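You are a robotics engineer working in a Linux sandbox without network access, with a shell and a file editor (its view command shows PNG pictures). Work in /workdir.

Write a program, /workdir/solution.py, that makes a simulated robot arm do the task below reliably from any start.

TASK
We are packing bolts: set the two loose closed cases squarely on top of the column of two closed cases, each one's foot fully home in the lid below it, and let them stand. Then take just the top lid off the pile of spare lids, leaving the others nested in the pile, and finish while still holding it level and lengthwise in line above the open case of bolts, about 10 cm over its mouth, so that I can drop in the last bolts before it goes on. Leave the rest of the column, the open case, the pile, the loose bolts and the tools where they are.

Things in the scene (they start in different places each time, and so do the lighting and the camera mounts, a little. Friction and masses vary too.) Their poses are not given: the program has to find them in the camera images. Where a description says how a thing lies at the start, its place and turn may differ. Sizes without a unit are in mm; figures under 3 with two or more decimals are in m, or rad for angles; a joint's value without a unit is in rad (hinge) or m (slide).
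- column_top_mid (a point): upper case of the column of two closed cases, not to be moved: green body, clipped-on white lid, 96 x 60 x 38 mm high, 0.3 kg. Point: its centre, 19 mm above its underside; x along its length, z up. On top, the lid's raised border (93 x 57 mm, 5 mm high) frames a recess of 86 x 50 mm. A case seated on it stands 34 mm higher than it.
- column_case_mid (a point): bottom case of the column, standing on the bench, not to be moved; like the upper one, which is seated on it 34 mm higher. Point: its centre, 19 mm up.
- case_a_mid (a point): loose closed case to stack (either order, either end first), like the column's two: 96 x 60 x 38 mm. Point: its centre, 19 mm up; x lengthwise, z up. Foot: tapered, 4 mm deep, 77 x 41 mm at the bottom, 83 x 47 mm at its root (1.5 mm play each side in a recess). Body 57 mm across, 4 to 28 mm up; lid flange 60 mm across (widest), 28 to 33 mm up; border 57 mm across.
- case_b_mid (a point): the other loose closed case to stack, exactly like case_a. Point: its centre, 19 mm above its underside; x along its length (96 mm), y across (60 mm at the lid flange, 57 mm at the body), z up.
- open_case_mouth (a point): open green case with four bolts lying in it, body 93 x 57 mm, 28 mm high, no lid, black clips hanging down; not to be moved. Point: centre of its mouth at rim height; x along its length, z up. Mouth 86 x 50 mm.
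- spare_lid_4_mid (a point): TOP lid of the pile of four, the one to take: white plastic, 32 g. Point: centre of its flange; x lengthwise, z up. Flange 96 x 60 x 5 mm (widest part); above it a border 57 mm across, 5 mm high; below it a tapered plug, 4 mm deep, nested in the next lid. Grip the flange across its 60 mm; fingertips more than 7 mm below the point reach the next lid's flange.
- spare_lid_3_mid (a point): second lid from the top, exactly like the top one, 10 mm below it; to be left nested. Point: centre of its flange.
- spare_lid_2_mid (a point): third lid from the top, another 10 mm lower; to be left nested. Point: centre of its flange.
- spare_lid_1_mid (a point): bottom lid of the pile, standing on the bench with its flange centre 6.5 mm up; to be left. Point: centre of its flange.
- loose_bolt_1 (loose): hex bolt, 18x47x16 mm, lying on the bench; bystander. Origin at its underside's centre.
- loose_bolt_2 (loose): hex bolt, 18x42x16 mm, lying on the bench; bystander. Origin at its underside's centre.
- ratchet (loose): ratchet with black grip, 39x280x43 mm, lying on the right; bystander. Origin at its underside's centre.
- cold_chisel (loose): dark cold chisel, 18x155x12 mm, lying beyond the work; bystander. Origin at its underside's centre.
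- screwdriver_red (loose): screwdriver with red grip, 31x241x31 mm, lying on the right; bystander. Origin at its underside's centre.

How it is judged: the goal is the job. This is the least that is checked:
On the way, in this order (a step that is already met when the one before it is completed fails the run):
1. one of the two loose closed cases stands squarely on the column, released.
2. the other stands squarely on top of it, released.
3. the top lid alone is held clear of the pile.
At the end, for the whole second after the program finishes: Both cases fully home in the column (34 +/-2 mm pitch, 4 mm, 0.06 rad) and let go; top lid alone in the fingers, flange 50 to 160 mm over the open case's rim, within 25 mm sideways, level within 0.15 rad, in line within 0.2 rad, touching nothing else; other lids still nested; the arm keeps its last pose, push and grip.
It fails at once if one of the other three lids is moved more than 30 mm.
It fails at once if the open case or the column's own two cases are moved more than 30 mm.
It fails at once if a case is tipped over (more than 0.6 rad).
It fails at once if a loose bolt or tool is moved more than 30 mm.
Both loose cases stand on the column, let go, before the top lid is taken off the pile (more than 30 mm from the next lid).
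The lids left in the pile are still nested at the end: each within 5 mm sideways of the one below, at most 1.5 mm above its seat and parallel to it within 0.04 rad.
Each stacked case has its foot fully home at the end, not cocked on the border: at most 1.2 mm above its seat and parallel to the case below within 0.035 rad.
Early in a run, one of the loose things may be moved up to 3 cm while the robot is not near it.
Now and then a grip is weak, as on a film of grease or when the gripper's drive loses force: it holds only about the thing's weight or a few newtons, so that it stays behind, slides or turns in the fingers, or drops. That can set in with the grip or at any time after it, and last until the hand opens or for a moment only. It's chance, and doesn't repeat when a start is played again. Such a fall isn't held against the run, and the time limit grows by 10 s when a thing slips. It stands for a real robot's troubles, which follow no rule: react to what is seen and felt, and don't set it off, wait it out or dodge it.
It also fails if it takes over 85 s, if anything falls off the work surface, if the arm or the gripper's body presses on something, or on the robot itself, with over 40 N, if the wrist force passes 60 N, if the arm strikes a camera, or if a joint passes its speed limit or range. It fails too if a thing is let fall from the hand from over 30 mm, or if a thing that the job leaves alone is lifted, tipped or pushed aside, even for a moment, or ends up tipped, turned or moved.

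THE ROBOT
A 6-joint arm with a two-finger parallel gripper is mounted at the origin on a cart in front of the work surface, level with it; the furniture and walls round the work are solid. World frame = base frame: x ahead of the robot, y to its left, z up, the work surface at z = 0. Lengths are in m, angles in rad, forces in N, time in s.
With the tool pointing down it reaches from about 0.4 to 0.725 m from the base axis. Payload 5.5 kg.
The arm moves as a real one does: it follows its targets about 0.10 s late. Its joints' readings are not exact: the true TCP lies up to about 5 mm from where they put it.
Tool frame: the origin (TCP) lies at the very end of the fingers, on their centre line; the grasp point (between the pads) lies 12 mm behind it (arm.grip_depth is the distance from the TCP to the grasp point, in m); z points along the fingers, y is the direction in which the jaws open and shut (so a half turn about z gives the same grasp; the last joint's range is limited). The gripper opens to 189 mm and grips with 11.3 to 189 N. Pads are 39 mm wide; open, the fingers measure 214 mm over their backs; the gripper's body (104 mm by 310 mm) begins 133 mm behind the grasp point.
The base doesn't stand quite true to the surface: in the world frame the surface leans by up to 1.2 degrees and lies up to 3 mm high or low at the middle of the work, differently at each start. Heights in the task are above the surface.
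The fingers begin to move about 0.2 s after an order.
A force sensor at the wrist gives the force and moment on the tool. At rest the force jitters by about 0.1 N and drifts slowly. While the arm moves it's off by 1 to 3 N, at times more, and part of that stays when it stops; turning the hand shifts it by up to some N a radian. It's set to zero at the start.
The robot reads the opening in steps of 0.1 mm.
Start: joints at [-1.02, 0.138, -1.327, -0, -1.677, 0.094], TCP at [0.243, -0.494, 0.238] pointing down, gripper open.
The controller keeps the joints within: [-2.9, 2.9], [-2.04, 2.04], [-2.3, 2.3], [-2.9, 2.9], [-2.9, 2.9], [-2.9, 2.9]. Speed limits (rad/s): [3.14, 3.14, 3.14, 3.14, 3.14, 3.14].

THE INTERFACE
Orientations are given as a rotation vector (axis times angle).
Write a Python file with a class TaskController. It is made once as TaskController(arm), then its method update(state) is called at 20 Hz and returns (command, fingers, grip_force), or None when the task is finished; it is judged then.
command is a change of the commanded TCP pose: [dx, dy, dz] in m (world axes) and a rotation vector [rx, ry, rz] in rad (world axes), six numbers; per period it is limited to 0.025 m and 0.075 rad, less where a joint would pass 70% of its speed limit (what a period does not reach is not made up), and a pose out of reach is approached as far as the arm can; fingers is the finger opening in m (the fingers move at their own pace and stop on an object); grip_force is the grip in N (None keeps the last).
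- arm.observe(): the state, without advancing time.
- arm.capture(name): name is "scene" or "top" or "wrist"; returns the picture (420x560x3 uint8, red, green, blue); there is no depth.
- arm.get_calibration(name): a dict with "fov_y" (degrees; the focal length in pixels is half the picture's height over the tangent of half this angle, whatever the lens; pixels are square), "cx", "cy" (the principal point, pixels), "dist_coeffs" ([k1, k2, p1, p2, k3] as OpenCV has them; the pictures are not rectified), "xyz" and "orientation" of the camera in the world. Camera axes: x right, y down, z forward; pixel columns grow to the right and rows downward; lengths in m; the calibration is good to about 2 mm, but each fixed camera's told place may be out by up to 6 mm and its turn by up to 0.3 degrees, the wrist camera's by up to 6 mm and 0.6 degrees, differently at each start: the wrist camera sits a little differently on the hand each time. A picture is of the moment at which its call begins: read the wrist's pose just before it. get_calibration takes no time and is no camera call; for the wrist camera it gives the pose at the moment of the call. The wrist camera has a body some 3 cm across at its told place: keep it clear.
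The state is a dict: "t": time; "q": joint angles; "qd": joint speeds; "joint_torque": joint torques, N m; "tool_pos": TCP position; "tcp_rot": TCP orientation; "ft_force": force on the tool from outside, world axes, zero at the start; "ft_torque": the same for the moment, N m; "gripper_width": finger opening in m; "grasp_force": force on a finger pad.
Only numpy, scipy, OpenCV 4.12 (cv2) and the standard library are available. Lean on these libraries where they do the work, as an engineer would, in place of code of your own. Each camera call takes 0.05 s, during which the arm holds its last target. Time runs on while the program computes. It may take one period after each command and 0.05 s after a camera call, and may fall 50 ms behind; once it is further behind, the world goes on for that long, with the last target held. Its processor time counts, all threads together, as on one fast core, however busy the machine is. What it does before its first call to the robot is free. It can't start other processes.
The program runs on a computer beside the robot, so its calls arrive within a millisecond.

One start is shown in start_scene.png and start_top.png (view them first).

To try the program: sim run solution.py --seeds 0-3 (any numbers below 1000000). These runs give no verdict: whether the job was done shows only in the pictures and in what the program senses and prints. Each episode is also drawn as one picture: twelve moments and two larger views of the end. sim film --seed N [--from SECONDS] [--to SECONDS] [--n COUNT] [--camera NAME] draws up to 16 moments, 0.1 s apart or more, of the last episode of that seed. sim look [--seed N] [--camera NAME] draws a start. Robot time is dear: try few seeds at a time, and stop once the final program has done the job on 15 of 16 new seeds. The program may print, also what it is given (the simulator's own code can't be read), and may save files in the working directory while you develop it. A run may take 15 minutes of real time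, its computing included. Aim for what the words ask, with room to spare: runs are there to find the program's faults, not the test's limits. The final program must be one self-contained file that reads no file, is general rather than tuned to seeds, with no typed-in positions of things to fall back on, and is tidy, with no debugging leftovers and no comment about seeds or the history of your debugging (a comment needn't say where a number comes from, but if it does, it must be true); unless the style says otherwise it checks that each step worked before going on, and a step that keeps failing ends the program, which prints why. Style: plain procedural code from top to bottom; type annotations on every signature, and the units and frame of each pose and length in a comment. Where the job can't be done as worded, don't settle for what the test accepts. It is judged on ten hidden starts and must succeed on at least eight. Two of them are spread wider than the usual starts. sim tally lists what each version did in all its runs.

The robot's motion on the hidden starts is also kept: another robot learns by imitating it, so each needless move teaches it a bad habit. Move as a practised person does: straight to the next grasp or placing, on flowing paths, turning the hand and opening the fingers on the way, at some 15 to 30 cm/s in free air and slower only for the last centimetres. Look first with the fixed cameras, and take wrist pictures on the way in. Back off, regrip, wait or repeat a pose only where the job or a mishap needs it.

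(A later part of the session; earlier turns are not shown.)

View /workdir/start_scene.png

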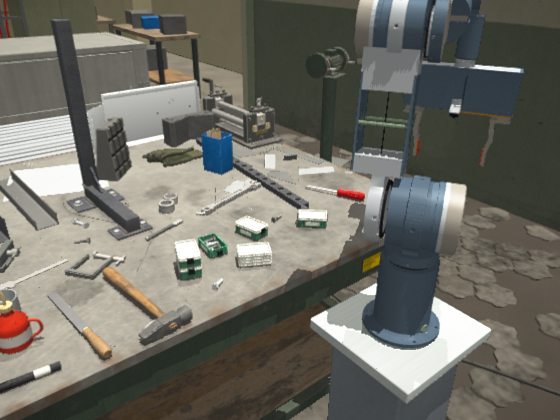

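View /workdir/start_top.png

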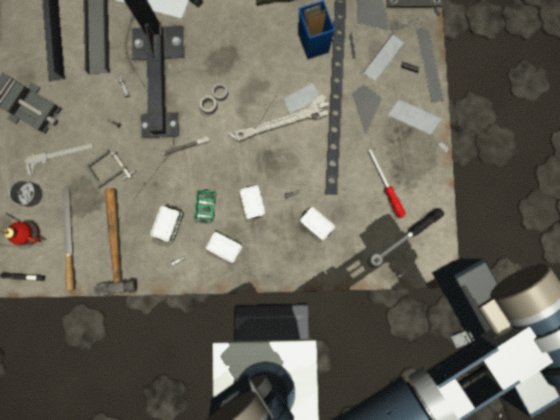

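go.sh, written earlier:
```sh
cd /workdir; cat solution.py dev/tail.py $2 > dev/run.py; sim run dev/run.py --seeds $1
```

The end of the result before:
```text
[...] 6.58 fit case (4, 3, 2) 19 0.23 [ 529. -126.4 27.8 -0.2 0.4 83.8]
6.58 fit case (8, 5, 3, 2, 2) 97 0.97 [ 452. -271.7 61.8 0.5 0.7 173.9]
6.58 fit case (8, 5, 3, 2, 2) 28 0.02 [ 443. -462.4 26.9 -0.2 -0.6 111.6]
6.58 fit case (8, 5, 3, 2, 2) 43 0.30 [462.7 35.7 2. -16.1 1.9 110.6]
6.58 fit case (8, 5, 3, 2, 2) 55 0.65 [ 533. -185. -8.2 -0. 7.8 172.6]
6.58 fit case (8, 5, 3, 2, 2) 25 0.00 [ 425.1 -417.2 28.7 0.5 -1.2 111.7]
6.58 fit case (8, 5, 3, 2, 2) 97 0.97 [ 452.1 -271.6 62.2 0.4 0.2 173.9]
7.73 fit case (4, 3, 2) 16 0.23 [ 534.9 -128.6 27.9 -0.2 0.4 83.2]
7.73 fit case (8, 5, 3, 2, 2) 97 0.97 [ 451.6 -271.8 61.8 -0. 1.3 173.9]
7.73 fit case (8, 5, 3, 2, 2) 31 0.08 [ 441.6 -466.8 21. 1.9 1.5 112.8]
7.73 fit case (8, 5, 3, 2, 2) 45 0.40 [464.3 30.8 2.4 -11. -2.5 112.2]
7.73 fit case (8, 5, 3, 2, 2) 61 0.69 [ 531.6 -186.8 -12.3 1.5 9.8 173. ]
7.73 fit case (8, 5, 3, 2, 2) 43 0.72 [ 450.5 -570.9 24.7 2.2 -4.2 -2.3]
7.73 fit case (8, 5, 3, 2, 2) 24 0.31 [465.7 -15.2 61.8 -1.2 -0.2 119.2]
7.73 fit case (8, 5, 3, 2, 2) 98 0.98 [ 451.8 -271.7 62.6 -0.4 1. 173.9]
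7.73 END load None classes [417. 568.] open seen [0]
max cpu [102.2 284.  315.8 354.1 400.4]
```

```bash
cd /workdir && cat > dev/inj_off.py <<'EOF'

_N={'n':0,'on':False}
_hf=hand_for
def hand_for(robot,pose,direction):
    if _N['on']: pose=pose@make_pose((0,0.0055,0) if _N['n']==1 else (0.0035,0.003,0))
    return _hf(robot,pose,direction)
_sc=stack_case
def stack_case(robot,case,stops):
    _N['n']+=1; _N['on']=True
    yield from _sc(robot,case,stops)
_fd2=feel_down
def feel_down(robot,seat,o):
    g=yield from _fd2(robot,seat,o); _N['on']=False; return g
EOF
bash dev/go.sh 22,23 dev/inj_off.py 2>&1 | tail -60
```

```text
seed 22: ran (25.51 s, 0.16 s of it while the program computed)
  peaks (forces smoothed over 0.04 s; joint_speed as a share of its limit): {'wrist_N': 14.81, 'joint_speed': 0.46}
  printed:
    3.71 GRIP case [597.  -46.9  25.3  -0.    0.3  91.7] best z 25.5 w 59.6
    6.06 GAP 3.14 F [-2.7  1.7 19. ] lat [ 0.1 -0.3] load [ -0.1   0.  -11.3   0.   -0.    0. ]
    6.1 s: the case stopped 3.1 mm over its seat
    7.76 INSECURE [-0.2 -0.1 -6.5 -0.2 -5.6  0.2] g 45
    9.26 GAP -1.49 F [-1.6  1.9 13.5] lat [ 0.5 -0.4] load [-0.2 -0.1 -6.5 -0.2 -5.6  0.2]
    9.71 CONFIRM True [ 0.1 -0.3 -0.9 -0.5  0.3  0. ]
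    13.11 GRIP case [521.5 292.8  24.    0.4   0.1 139. ] best z 24.0 w 59.6
    16.46 GAP 1.55 F [ 0.4 -2.   2.4] lat [ 0.3 -0.5] load [ -0.7   0.  -11.2   0.   -0.    0. ]
    16.86 CONFIRM True [-0.6  2.8  0.4 -0.2  0.8 -0.2]
    20.11 GRIP pile [488.1  17.6  34.4   0.8   0.1 170.9] best z 33.3 w 59.7
    20.3 s: the grip on the lid is weak
    21.11 GAP -1.00 F [-0.7 -0.4 -0.1] lat [ 0.6 -0.2] load [ 0.8  0.  -3.7  0.  -0.   0. ]
    21.51 RECOVERED pile [488.2  17.7  33.2   0.6   0.3 170.9] 111 
    22.46 GRIP pile [488.8  17.4  33.9   0.8   0.2 171. ] best z 33.2 w 59.7
    24.2 s: both cases are stacked and the lid is held over the open case
    24.21 END load [ 0.4  0.  -2.7  0.  -0.   0. ] classes [158.6 243.2] open seen [88]
    /workdir/dev/log_225695212.pkl
seed 23: ran (25.32 s, 0.68 s of it while the program computed)
  peaks (forces smoothed over 0.04 s; joint_speed as a share of its limit): {'wrist_N': 22.96, 'joint_speed': 0.46}
  printed:
    3.96 GRIP case [493.6  94.2  27.6   0.1   0.7 164.7] best z 27.6 w 59.6
    6.01 GAP 5.27 F [-4.7  1.6 26. ] lat [ 0.7 -0.1] load [  0.3   0.  -12.5   0.   -0.    0. ]
    6.0 s: the case stopped 5.1 mm over its seat
    6.91 INSECURE [  0.   -0.6 -11.1   1.3  -1.4  -0.3] g 45
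    8.86 GAP 2.37 F [ 0.1 -0.8  9.2] lat [ 0.3 -0.1] load [  0.   -0.6 -11.1   1.3  -1.4  -0.3]
    9.31 CONFIRM False [ -0.3  -0.2 -34.2   0.2   0.2   0. ]
    9.3 s: the case isn't seen to sit home
    9.31 RECOVERED case [671.7 106.8  96.3  -0.2   2.1  17.1] 143 
    9.31 CONFIRM True [-0.1  0.   1.9 -1.8  0.   0.2]
    12.47 GRIP case [410.4 301.2  24.2   0.7   1.2 168.8] best z 24.4 w 59.6
    13.67 load unseen
    15.12 GAP 3.16 F [-1.1  0.3  8.6] lat [0.3 0.1] load [  0.    0.  -12.7   0.   -0.    0. ]
    15.57 CONFIRM False [ -0.1  -0.6 -33.9  -0.2   0.1  -0. ]
    15.6 s: the case isn't seen to sit home
    15.57 RECOVERED case [675.5 110.1 134.   -3.5  -1.4  17.8] 120 
    15.57 CONFIRM False [ -0.1  -0.6 -33.9  -0.2   0.1  -0. ]
    16.68 GRIP case [676.5 110.  137.1  -5.6  -2.6  17.2] best z 137.1 w 59.6
    17.88 GAP 6.61 F [-1.8 -0.8  9.3] lat [1.1 0.7] load [  0.6   0.  -12.3   0.   -0.    0. ]
    17.88 INSECURE [-2.4 -0.7 -5.4  4.5 -1.  -0.4] g 45
    18.32 CONFIRM True [-1.3 -0.6 -0.4 -0.6  0.5 -1. ]
    20.93 GRIP pile [ 525.2 -135.2   37.    -0.4    0.9   24.3] best z 36.9 w 59.7
    21.1 s: the grip on the lid is weak
    21.62 RECOVERED pile [ 524.9 -135.8   36.1   -0.1    0.9   24.7] 118 
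    22.73 GRIP pile [ 524.3 -135.8   35.1   -0.1    0.9   24.7] best z 35.7 w 59.7
    24.0 s: both cases are stacked and the lid is held over the open case
    24.02 END load [-0.2  0.  -2.2  0.  -0.   0. ] classes [106.  244.4] open seen [92]
    /workdir/dev/log_225694478.pkl
seed 22 drawn, picture: /workdir/pics/film_55_22.png
seed 23 drawn, picture: /workdir/pics/film_55_23.png
2 run
```

```bash
cd /workdir && cat dev/ev.py; python3 dev/ev.py 225694478 t 20.5 21.5; python3 dev/ev.py 225695212 t 19.7 21.2; python3 dev/ev.py 225490676 t 15.5 16.6; python3 dev/ev.py 225593343 t 21.5 22.4
```

```bash
cd /workdir && python3 dev/ev.py 225694478 E 5.5 18.5 | grep -v "^.*fit pile" | cut -c1-170 | head -150; sim film --seed 23 --from 5.5 --to 19 --n 16 --camera wrist
```

```text
import pickle,sys,glob,os,numpy as np
from scipy.spatial.transform import Rotation as Ro
np.set_printoptions(precision=1,suppress=True,linewidth=200)
def load(a):
    fs=sorted(glob.glob('/workdir/dev/log_*'),key=os.path.getmtime)
    return pickle.load(open(fs[int(a)] if a[0]=='-' else [f for f in fs if a in f][0],'rb'))
if __name__=='__main__':
    L=load(sys.argv[1]); m=sys.argv[2]; a,b=(float(x) for x in sys.argv[3:5]) if len(sys.argv)>3 else (0,99)
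    if m in 'eE':
        for e in L['ev']:
            if a<=float(e.split()[0])<=b and (m=='E' or '  fit' not in e): print(' '.join(e.split()))
        print('max cpu',np.sort([t[3] for t in L['ticks']])[-5:]*1e3)
    else:
        for st,T,w,c in L['ticks']:
            if a<=st['t']<=b: print(' '.join(('%.2f %s %s %s w%.0f/%.1f g%.0f'%(st['t'],st['tool_pos']*1e3,(T[:3,3]-st['tool_pos'])*1e3,st['ft_force'],w*1e3,st['gripper_width']*1e3,st['grasp_force'])).split()))
20.52 [ 526.9 -135.2 37.2] [-1.7 -0. -3.1] [-3.1 3. 2.4] w80/80.0 g0
20.57 [ 526.1 -135.9 35.8] [-0.9 0.6 -1.7] [-3.3 2.2 -0.1] w45/80.0 g0
20.62 [ 525.1 -136.4 34.3] [ 0.1 1.2 -0.2] [-4.3 1.8 -0.7] w45/80.0 g0
20.68 [ 524.6 -136.7 33.6] [0.6 1.4 0.5] [-3.9 2. -0.5] w45/80.0 g0
20.73 [ 524.4 -136.8 33.4] [0.8 1.5 0.7] [-4. 2.2 0.2] w45/80.0 g0
20.77 [ 524.4 -136.9 33.3] [0.8 1.6 0.8] [-3.9 2.3 0.2] w45/80.0 g0
20.82 [ 524.4 -136.9 33.3] [0.8 1.6 0.8] [-4.1 2.6 -0. ] w45/73.4 g0
20.88 [ 524.5 -136.9 33.5] [0.7 1.7 0.6] [-4.1 2.5 0.3] w45/61.5 g1
20.93 [ 524.6 -136.9 33.7] [0.7 1.6 0.6] [-3.5 2.1 -0.2] w45/59.7 g25
20.98 [ 524.7 -136.9 34. ] [1.8 1.3 3.1] [-3.6 0.9 0.1] w45/59.7 g25
21.02 [ 524.9 -136.5 34.2] [5.4 0.4 9.9] [-3.8 2.4 -0.8] w45/59.7 g25
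21.12 [ 525.5 -136.2 35.4] [0. 0. 4.] [-4. 2.1 -1. ] w45/60.0 g6
21.18 [ 525.6 -136.2 36.7] [-0.1 0. 2.7] [-3. 1.9 0. ] w80/60.0 g4
21.27 [ 524.4 -136.3 37.9] [1.1 0.1 1.6] [-3.7 2.1 -0.2] w80/60.0 g4
21.32 [ 524.1 -136.3 37.9] [1.4 0.1 1.5] [-3.8 2.2 0.1] w80/60.0 g4
21.38 [ 523.9 -136.3 37.9] [1.6 0.1 1.5] [-3.7 2.2 -0.1] w80/60.0 g4
21.43 [ 523.7 -136.3 37.9] [1.8 0.1 1.5] [-3.6 2.3 -0.1] w80/60.0 g4
21.48 [ 523.7 -136.3 38. ] [1.8 0.1 1.4] [-4. 2.3 -0.3] w80/66.4 g0
19.76 [488.1 17. 31.8] [-0.5 0.9 -1.3] [ 0.5 -0.1 0.8] w45/80.0 g0
19.81 [487.6 17.2 31. ] [-0.1 0.7 -0.5] [ 0.5 -0.6 -0.1] w45/80.0 g0
19.86 [487.1 17.5 30.2] [0.4 0.4 0.3] [ 0.4 -0.6 -0.2] w45/80.0 g0
19.91 [486.9 17.6 29.9] [0.6 0.3 0.7] [ 0.6 -0.3 -0.1] w45/80.0 g0
19.96 [486.8 17.6 29.7] [0.7 0.2 0.8] [ 0.7 -0.5 0.1] w45/80.0 g0
20.01 [486.8 17.7 29.6] [0.8 0.2 0.9] [ 0.5 -0.5 0.2] w45/73.4 g0
20.06 [486.8 17.7 29.6] [0.8 0.2 0.9] [ 0.5 -0.5 0.1] w45/61.5 g0
20.11 [486.8 17.7 29.6] [0.9 0.2 1.2] [ 0.5 -0.7 1.1] w45/59.7 g25
20.16 [486.8 17.7 29.6] [1.6 0.2 2.6] [ 0.8 -0.8 1.3] w45/59.7 g25
20.21 [486.6 17.7 29.6] [3.2 0.3 5.8] [ 1.2 -0.6 1.3] w45/59.7 g25
20.26 [486.1 17.6 29.7] [ 6.7 0.8 11.2] [-0.6 -0.6 -1.7] w45/59.7 g25
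20.31 [486. 17.6 30.7] [0. 0. 4.] [-1.1 -0.7 -2.4] w45/59.9 g11
20.36 [487.3 17.8 33.4] [-0.5 0.2 0. ] [ 2.2 -0.3 2.5] w45/59.9 g10
20.46 [486.8 17.7 34.5] [-0. 0.3 -2. ] [-1.1 -0.6 -1.1] w45/59.9 g10
20.51 [486.8 17.7 34.5] [-0. 0.3 -2.8] [ 0.4 -0.5 -1.1] w45/59.9 g10
20.56 [486.8 17.7 34.5] [-0.1 0.3 -3.3] [-0.3 -0.4 -0.2] w45/59.9 g10
20.61 [487.6 17.9 34.5] [-0.8 0.1 -3.8] [ 0.6 -0.3 0.1] w45/59.9 g10
20.66 [488.8 18. 34.5] [-2. -0. -3.9] [ 2.1 -0.1 1.2] w45/59.9 g10
20.71 [489.1 18.1 34. ] [-2.3 -0.1 -3.5] [ 1.5 -0.2 -0.2] w45/59.9 g10
20.76 [488.8 18. 33.3] [-2. -0. -3.] [ 0.7 -0.3 -0. ] w45/59.9 g10
20.81 [488.4 18. 32.7] [-1.6 0. -2.6] [ 0.6 -0.4 -0.6] w45/59.9 g10
20.86 [488. 17.9 32.2] [-1.2 0.1 -2.2] [ 0.6 -0.5 -0.5] w45/59.9 g10
20.91 [487.8 17.9 31.8] [-1. 0.1 -2.3] [ 0.6 -0.5 -0.6] w45/59.9 g10
20.96 [487.6 17.8 31.5] [-0.8 0.2 -2.4] [ 0.7 -0.4 -0.3] w45/59.9 g10
21.01 [487.5 17.8 31.1] [-0.7 0.2 -2.5] [ 0.6 -0.3 -0.1] w45/59.9 g10
21.06 [487.4 17.8 30.8] [-0.6 0.2 -2.6] [ 0.6 -0.6 -0.3] w45/59.9 g10
21.11 [487.4 17.8 30.4] [-0.6 0.2 -2.2] [ 0.8 -0.6 -0.3] w80/59.9 g10
21.16 [487.5 17.9 30.1] [-0.7 0.2 -1.9] [ 0.9 -0.3 -0.3] w80/59.9 g10
15.53 [ 466. -333.3 34.7] [-0.9 0. -1.8] [-1.4 0.1 0.3] w45/80.0 g0
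15.58 [ 465.8 -333.2 34.2] [-0.7 -0.1 -1.3] [-1.7 0.4 -0. ] w45/80.0 g0
15.63 [ 465.7 -333.2 33.9] [-0.6 -0.1 -1. ] [-0.9 0.8 0.2] w45/80.0 g0
15.68 [ 465.5 -333.2 33.7] [-0.4 -0.1 -0.8] [-1.3 0.3 0.2] w45/80.0 g0
15.73 [ 465.4 -333.3 33.6] [-0.3 -0. -0.7] [-1.7 0.4 0.3] w45/80.0 g0
15.78 [ 465.4 -333.3 33.5] [-0.3 0. -0.6] [-1.3 0.4 -0. ] w45/73.4 g0
15.83 [ 465.3 -333.3 33.5] [-0.2 0. -0.6] [-1.5 0.1 0.1] w45/61.5 g0
15.88 [ 465.3 -333.4 33.4] [-0.1 -0. -0.2] [-1. 0.7 1.4] w45/59.7 g25
15.93 [ 465.3 -333.4 33.4] [ 0.5 -0.4 1.2] [-1.4 0.5 1.2] w45/59.7 g25
15.98 [ 465.3 -333.4 33.4] [ 1.7 -1.3 4.5] [-1.1 0.6 1.1] w45/59.7 g25
16.03 [ 465.3 -333.4 33.5] [ 4. -2.3 10.1] [-1.1 0.6 1.3] w45/59.7 g25
16.08 [ 465.3 -333.4 33.5] [0. 0. 4.] [-0.8 1.3 0.3] w45/60.0 g4
16.13 [ 464.7 -333.5 34.1] [0.6 0.1 3.4] [-2.1 0.4 0.9] w45/60.0 g1
16.18 [ 463.8 -333.1 34.4] [ 1.4 -0.3 3. ] [-1.7 0.2 -1. ] w45/60.0 g1
16.23 [ 463.5 -332.9 34.4] [ 1.8 -0.5 3. ] [-1.6 0.1 -0.4] w45/60.0 g1
16.28 [ 463.3 -332.8 34.4] [ 2. -0.6 3. ] [-1.5 0.1 -0.2] w45/60.0 g1
16.33 [ 463.1 -332.7 34.5] [ 2.2 -0.7 3. ] [-1.6 0.1 -0.1] w45/60.0 g1
16.38 [ 463. -332.6 34.6] [ 2.2 -0.8 2.8] [-1.6 0.2 0.2] w45/60.0 g1
16.43 [ 463.2 -332.7 35.1] [ 2.1 -0.7 2.4] [-1.6 0.5 -0.2] w80/60.0 g1
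16.53 [ 464.1 -333.3 36.3] [ 1.2 -0.1 1.1] [-1.4 -0.1 0.6] w80/60.0 g1
16.58 [ 464.4 -333.4 36.8] [0.9 0. 0.7] [-1.5 0.3 0. ] w80/60.0 g1
21.53 [435.2 144.6 3.6] [-0.2 0.3 -0.9] [-0.3 -0.9 -0.2] w45/80.0 g0
21.58 [435.6 144.8 3.6] [-0.6 0.1 -0.8] [ 0.1 -1. 0.3] w45/80.0 g0
21.63 [435.6 144.8 3.4] [-0.6 0.1 -0.7] [ 0.4 -0.7 0.2] w45/80.0 g0
21.68 [435.2 144.6 3.2] [-0.2 0.3 -0.4] [-0.3 -0.8 -0.2] w45/80.0 g0
21.73 [435. 144.6 3. ] [-0. 0.3 -0.2] [ 0.1 -0.6 0.6] w45/73.4 g0
21.78 [434.9 144.5 2.9] [ 0.1 0.4 -0.2] [ 0.1 -0.8 0.3] w45/61.5 g0
21.83 [434.9 144.5 2.9] [0.2 0.4 0.1] [-0.2 -0.5 1.7] w45/59.7 g25
21.88 [434.9 144.5 2.9] [0.8 0.6 1.6] [-0.1 -0.9 2.3] w45/59.7 g25
21.93 [434.9 144.5 2.9] [2.3 1.1 4.9] [ 0.3 -0.7 2.6] w45/59.7 g25
21.98 [434.9 144.5 2.9] [ 4.7 1.9 10.4] [ 0.4 -0.6 1. ] w45/59.7 g25
22.03 [435.2 144.6 3.4] [0. 0. 4.] [ 0.4 -0.5 -1.8] w45/60.0 g4
22.08 [434.9 144.5 5. ] [0.3 0.2 2.4] [-0.8 -0.8 1.2] w80/60.0 g1
22.18 [433.3 143.8 5.5] [1.8 0.9 1.9] [-0.8 -1.4 -1. ] w80/60.0 g1
22.23 [433.1 143.7 5.5] [2. 1. 1.8] [ 0.3 -0.5 -0. ] w80/60.0 g1
22.28 [432.9 143.6 5.5] [2.3 1.1 1.8] [-1. -1. -1.1] w80/60.0 g1
22.33 [433.2 143.7 5.9] [2. 0.9 1.5] [-0.1 -0.9 -0.3] w80/60.0 g1
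22.38 [433.7 143.9 6.3] [1.5 0.7 1. ] [ 0.1 -0.9 -0.3] w80/66.4 g0
```

```text
6.01 GAP 5.27 F [-4.7 1.6 26. ] lat [ 0.7 -0.1] load [ 0.3 0. -12.5 0. -0. 0. ]
6.01 fit case (2, 2) 123 0.72 [ 0.5 -0.2 -12.6 0.1 -0.1 0. ]
6.01 fit case (10, 6, 3, 2, 2) 125 0.82 [ 0. -0.7 -11. 1.7 -1.4 -0.3]
6.16 fit case (2, 2) 126 0.72 [ 0.4 -0.3 -12.6 0.1 -0.1 0. ]
6.16 fit case (10, 6, 3, 2, 2) 132 0.82 [ -0. -0.7 -10.9 1.7 -1.2 -0.3]
6.41 fit case (2, 2) 126 0.69 [ 0.5 -0.2 -12.5 0. -0.1 0. ]
6.41 fit case (10, 6, 3, 2, 2) 130 0.83 [ -0. -0.7 -10.8 1.7 -1.5 -0.3]
6.66 fit case (2, 2) 132 0.77 [ 0.5 -0.2 -12.6 0. -0.1 0. ]
6.66 fit case (10, 6, 3, 2, 2) 136 0.84 [ -0. -0.6 -11.1 1.5 -1.4 -0.3]
6.66 fit column (4, 3, 2, 2) 51 1.00 [671.6 106.9 58.9 -0. 0.4 16.6]
6.66 pic 15 sight column True [671.6 106.9 59. 0.1 0.5 16.6] doubt 0.65 best [671.6 106.9 59.9 0.3 0.6 16.6] rel [-17. -29. 299.]
6.91 fit case (2, 2) 128 0.75 [ 0.4 -0.2 -12.5 0. -0.1 -0. ]
6.91 fit case (10, 6, 3, 2, 2) 139 0.85 [ 0. -0.6 -11.1 1.3 -1.4 -0.3]
6.91 INSECURE [ 0. -0.6 -11.1 1.3 -1.4 -0.3] g 45
6.91 fit column (4, 3, 2) 110 0.93 [670.8 106.4 59.5 1.2 -0.3 17.2]
6.91 fit column (4, 3, 2, 2) 108 0.93 [670.8 106.4 59.5 1.3 -0.4 17.2]
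6.91 pic 16 sight column True [671.3 106.6 59.4 0.4 0.4 17. ] doubt 0.49 best [671.3 106.6 59.7 0.3 0.5 17. ] rel [-19. -72. 289.]
7.21 fit case (2, 2) 136 0.84 [ 0. -0.6 -11.1 1.3 -1.5 -0.3]
7.21 fit case (10, 6, 3, 2, 2) 134 0.86 [ -0.1 -0.7 -10.6 1.8 -1.9 -0.6]
7.21 fit column (4, 3, 2) 142 0.95 [670.7 106.3 60. 0.5 -0.1 17. ]
7.21 fit column (4, 3, 2, 2) 141 0.95 [670.7 106.3 60. 0.5 -0.1 17. ]
7.21 pic 17 sight column True [671.1 106.5 59.6 0.5 0.3 17. ] doubt 0.42 best [671.1 106.5 59.9 0.3 0.5 17. ] rel [-19. -81. 285.]
7.46 fit case (2, 2) 137 0.85 [ 0. -0.6 -11.1 1.3 -1.5 -0.3]
7.46 fit case (10, 6, 3, 2, 2) 140 0.90 [ -0.1 -0.7 -10.8 1.8 -1.9 -0.6]
7.46 fit column (4, 3, 2) 105 0.96 [670.9 106.5 59.3 1.2 -0.3 17.2]
7.46 fit column (4, 3, 2, 2) 106 0.96 [670.9 106.5 59.3 1.4 -0.4 17.2]
7.46 pic 18 sight column True [671. 106.5 59.6 0.6 0.2 17. ] doubt 0.36 best [671. 106.5 59.7 0.4 0.4 17. ] rel [-19. -66. 287.]
7.71 fit case (2, 2) 138 0.87 [ 0. -0.7 -11.1 1.3 -1.5 -0.3]
7.71 fit case (10, 6, 3, 2, 2) 142 0.87 [ -0. -0.7 -11. 1.4 -1.8 -0.4]
7.71 fit column (4, 3, 2) 37 1.00 [672.1 106.8 59.4 0.7 0.1 17.3]
7.71 fit column (4, 3, 2, 2) 32 1.00 [669. 105.7 60.4 0.6 0.1 17.3]
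7.71 pic 19 sight column True [671.3 106.6 59.5 0.6 0.2 17. ] doubt 0.31 best [671.3 106.6 59.7 0.4 0.4 17. ] rel [-19. -15. 299.]
7.96 fit case (2, 2) 142 0.84 [ 0. -0.7 -11.1 1.3 -1.5 -0.3]
7.96 fit case (10, 6, 3, 2, 2) 146 0.88 [ -0. -0.7 -10.8 1.7 -2. -0.6]
8.86 GAP 2.37 F [ 0.1 -0.8 9.2] lat [ 0.3 -0.1] load [ 0. -0.6 -11.1 1.3 -1.4 -0.3]
8.86 fit case (2, 2) 145 0.85 [ 0. -0.6 -11.3 1.4 -1.5 -0.3]
8.86 fit case (10, 6, 3, 2, 2) 145 0.86 [ -0. -0.7 -11. 1.9 -2.2 -0.5]
9.31 fit column (6, 4, 2, 2) 95 0.96 [671.1 107. 94.9 0.7 2.5 17.2]
9.31 CONFIRM False [ -0.3 -0.2 -34.2 0.2 0.2 0. ]
9.31 fit case (4, 3, 2) 0 0.00 [503.6 96.2 27.4 0.3 0.5 164.8]
9.31 fit case (8, 5, 3, 2, 2) 37 0.22 [660.9 109.3 13.6 -20.5 -5. 13.9]
9.31 fit case (8, 5, 3, 2, 2) 27 0.35 [752.1 20. 30. 3.8 -7. 113. ]
9.31 fit case (8, 5, 3, 2, 2) 42 0.77 [623. 109.8 51.3 -2.3 1.1 107.1]
9.31 fit case (8, 5, 3, 2, 2) 13 0.26 [747.9 -18.9 21.9 9.3 2.4 19. ]
9.31 fit case (8, 5, 3, 2, 2) 14 0.25 [657.4 175.3 7.6 -5. -3.9 102.8]
9.31 fit case (8, 5, 3, 2, 2) 143 0.97 [671.7 106.8 96.3 -0.2 2.1 17.1]
9.31 RECOVERED case [671.7 106.8 96.3 -0.2 2.1 17.1] 143
9.31 fit column (6, 4, 2, 2) 104 0.98 [671.5 106.9 95.6 0.5 2.2 17.2]
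9.31 CONFIRM True [-0.1 0. 1.9 -1.8 0. 0.2]
11.07 fit case (4, 3, 2, 2) 55 0.96 [405.5 304.4 14.1 0.5 0.9 168.8]
11.07 pic 25 sight case True [406.3 303.9 16.2 0.1 0.8 168.7] doubt 1.42 best [408.3 302.4 22.3 -0.1 1.1 168.8] rel [-58. 112. 395.]
11.07 fit column (4, 3, 2) 17 1.00 [672.7 105. 94.3 0.5 2.1 16.5]
11.07 fit column (4, 3, 2, 2) 17 1.00 [672.7 105. 94.3 0.5 2.1 16.5]
11.07 pic 25 sight column False [671.5 106.9 95.6 0.5 2.2 17.2] doubt 0.45 best [671.5 106.8 95.9 -0.1 1.2 17. ] rel [ 90. -155. 246.]
11.42 fit case (4, 3, 2) 103 0.92 [410.1 301.4 22.7 1.4 1.2 168.7]
11.42 fit case (4, 3, 2, 2) 103 0.92 [410.1 301.4 22.8 1.3 1.2 168.7]
11.42 pic 26 sight case True [409.5 301.7 22.2 0.6 1. 168.7] doubt 0.60 best [409.7 301.6 23.1 0.1 1.1 168.7] rel [-22. 33. 327.]
12.02 fit case (4, 3, 2) 97 0.82 [410.7 301. 24.9 0.7 1.3 168.9]
12.02 fit case (4, 3, 2, 2) 97 0.82 [410.7 301. 24.9 0.7 1.4 168.9]
12.02 pic 27 sight case True [410.4 301.2 24.2 0.7 1.2 168.8] doubt 0.28 best [410.4 301.1 24.4 0.3 1. 168.8] rel [-18. 31. 244.]
12.47 GRIP case [410.4 301.2 24.2 0.7 1.2 168.8] best z 24.4 w 59.6
12.92 fit case (2, 2) 114 0.92 [ 0.3 -0.3 -13.1 0.1 0.1 -0. ]
12.92 fit case (10, 6, 3, 2, 2) 110 0.90 [ 0.2 -0.4 -12.7 0.9 0.5 -0.2]
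13.42 fit case (2, 2) 104 0.76 [ 0.2 -0.2 -13.1 0.1 0.1 -0. ]
13.42 fit case (10, 6, 3, 2, 2) 112 0.87 [ 0. -0.5 -12. 1.4 0. -0.3]
13.42 fit column (4, 3, 2) 23 1.00 [673.1 104.3 94.1 0.6 2.1 16.1]
13.42 fit column (4, 3, 2, 2) 22 1.00 [672.8 104.3 94.1 0.5 2.1 16.1]
13.42 pic 29 sight column False [671.5 106.9 95.6 0.5 2.2 17.2] doubt 0.45 best [671.5 106.8 95.7 0.2 1.1 17. ] rel [ 124. -157. 259.]
13.67 fit case (2, 2) 94 0.67 [ 0.3 -0.2 -13.2 0.1 0. -0. ]
13.67 fit case (10, 6, 3, 2, 2) 103 0.82 [ -0.1 -0.7 -11.4 2.1 -0. -0.4]
13.67 fit case (10, 6, 3, 2, 2) 104 0.82 [ -0.2 -0.7 -11.2 2.3 0.2 -0.4]
13.67 fit case (10, 6, 3, 2, 2) 82 0.63 [ 0.9 -0.7 -8.5 -7.5 2.6 0.4]
13.67 fit case (10, 6, 3, 2, 2) 103 0.82 [ -0.1 -0.7 -11.4 2.1 -0.1 -0.4]
13.67 fit case (10, 6, 3, 2, 2) 104 0.82 [ -0.1 -0.7 -11.4 2.1 0. -0.4]
13.67 fit case (10, 6, 3, 2, 2) 88 0.66 [ 1.1 -0.7 -9.2 -8.1 2.8 0.8]
13.67 fit case (10, 6, 3, 2, 2) 99 0.80 [ -0.5 -0.8 -10.8 2.4 0.4 -0.4]
13.67 load unseen
13.67 fit column (4, 3, 2) 92 1.00 [672.6 105.4 95.5 0.8 0.9 16.4]
13.67 fit column (4, 3, 2, 2) 93 1.00 [672.6 105.4 95.5 0.8 0.9 16.4]
13.67 pic 30 sight column True [671.7 106.7 96. 0.1 1.3 16.8] doubt 0.36 best [671.6 106.7 95.8 0.1 1. 16.8] rel [102. -87. 279.]
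13.92 fit case (2, 2) 112 0.75 [ 0.2 -0.3 -13.1 0.1 0. -0. ]
13.92 fit case (10, 6, 3, 2, 2) 121 0.87 [ -0.2 -0.7 -11.2 2.2 0.1 -0.4]
13.92 fit column (4, 3, 2) 82 1.00 [672.1 105.8 95.9 0.9 0.9 16.6]
13.92 fit column (4, 3, 2, 2) 84 1.00 [672.1 105.8 95.8 0.9 1. 16.6]
13.92 pic 31 sight column True [671.8 106.6 96.1 0.2 1.1 16.8] doubt 0.32 best [671.7 106.6 96. 0.1 1. 16.8] rel [ 57. -35. 292.]
14.17 fit case (2, 2) 117 0.72 [ 0.2 -0.3 -13. 0.1 0. -0. ]
14.17 fit case (10, 6, 3, 2, 2) 125 0.83 [ -0.3 -0.7 -11. 2.3 0.1 -0.3]
14.17 fit column (4, 3, 2) 38 1.00 [673.8 106.6 93.5 0.1 0.9 17.7]
14.17 fit column (4, 3, 2, 2) 36 1.00 [669.5 105.1 93.1 0.1 0.9 17.7]
14.17 pic 32 sight column True [672. 106.6 96. 0.3 1.1 16.8] doubt 0.30 best [671.9 106.6 95.9 0.2 1. 16.9] rel [ 6. 4. 301.]
15.12 GAP 3.16 F [-1.1 0.3 8.6] lat [0.3 0.1] load [ 0. 0. -12.7 0. -0. 0. ]
15.12 fit case (2, 2) 125 0.74 [ 0.2 -0.3 -13. -0. -0. -0. ]
15.12 fit case (10, 6, 3, 2, 2) 128 0.84 [ -0.1 -0.7 -11.5 1.5 -0.5 -0.4]
15.57 fit column (6, 4, 2, 2) 131 0.86 [675.5 110.1 133.9 -3.5 -1.1 17.9]
15.57 CONFIRM False [ -0.1 -0.6 -33.9 -0.2 0.1 -0. ]
15.57 fit case (4, 3, 2) 0 0.00 [410.4 301.1 24.4 0.2 1. 168.8]
15.57 fit case (8, 5, 3, 2, 2) 41 0.31 [666.4 108.8 58.7 -23.6 -6. 14.8]
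15.57 fit case (8, 5, 3, 2, 2) 39 0.78 [598.4 88.3 32.1 1.3 1.3 108.8]
15.57 fit case (8, 5, 3, 2, 2) 13 0.27 [ 688.7 -153.1 24.7 -1.8 -4.4 119. ]
15.57 fit case (8, 5, 3, 2, 2) 20 0.26 [749.6 -20.7 45.6 -1.3 -11.9 14.8]
15.57 fit case (8, 5, 3, 2, 2) 24 0.37 [721.7 178.5 18.5 -0.4 -0.8 94.8]
15.57 fit case (8, 5, 3, 2, 2) 33 0.43 [ 699.8 -105.6 60.1 3.1 3.5 81.1]
15.57 fit case (8, 5, 3, 2, 2) 120 0.78 [675.5 110.1 134. -3.5 -1.4 17.8]
15.57 RECOVERED case [675.5 110.1 134. -3.5 -1.4 17.8] 120
15.57 fit column (6, 4, 2, 2) 122 0.81 [675.3 110.1 133.6 -3.2 -1.3 17.8]
15.57 CONFIRM False [ -0.1 -0.6 -33.9 -0.2 0.1 -0. ]
16.23 fit case (4, 3, 2) 114 0.86 [676.8 109.7 137.9 -6.2 -2.8 17. ]
16.23 fit case (4, 3, 2, 2) 113 0.85 [676.8 109.7 137.9 -6.2 -2.8 17. ]
16.23 pic 37 sight case True [676.5 110. 137.1 -5.6 -2.6 17.2] doubt 0.24 best [676.5 110. 137.1 -5.6 -2.6 17.2] rel [-23. 32. 239.]
16.68 GRIP case [676.5 110. 137.1 -5.6 -2.6 17.2] best z 137.1 w 59.6
17.88 GAP 6.61 F [-1.8 -0.8 9.3] lat [1.1 0.7] load [ 0.6 0. -12.3 0. -0. 0. ]
17.88 fit case (2, 2) 90 0.44 [ -0.3 0.2 -11.3 -0.1 -0.1 -0. ]
17.88 fit case (10, 6, 3, 2, 2) 131 0.87 [-2.4 -0.7 -5.4 4.5 -1. -0.4]
17.88 fit case (10, 6, 3, 2, 2) 129 0.86 [-2.4 -0.7 -5.2 4.6 -0.9 -0.4]
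17.88 fit case (10, 6, 3, 2, 2) 104 0.75 [ 4.2 -0.7 -4.1 4.2 1.7 -0.3]
17.88 fit case (10, 6, 3, 2, 2) 93 0.64 [ 1.6 -0.7 -4. 4.5 11.3 -0.7]
17.88 fit case (10, 6, 3, 2, 2) 131 0.87 [-2.4 -0.7 -5.3 4.5 -1. -0.4]
17.88 fit case (10, 6, 3, 2, 2) 107 0.73 [-1.1 -0.9 -2.4 -6.1 1.5 0.6]
17.88 fit case (10, 6, 3, 2, 2) 130 0.85 [-2.5 -0.7 -5. 5. -0.6 -0.4]
17.88 INSECURE [-2.4 -0.7 -5.4 4.5 -1. -0.4] g 45
18.32 fit column (6, 4, 2, 2) 132 0.86 [670.7 106.6 129.6 0.7 1.6 15.8]
18.32 CONFIRM True [-1.3 -0.6 -0.4 -0.6 0.5 -1. ]
max cpu [ 90.2 114.6 296.  453.1 461.2]
picture: /workdir/pics/part_1_23.png
```

View /workdir/pics/part_1_23.png

View /workdir/pics/film_55_23.png

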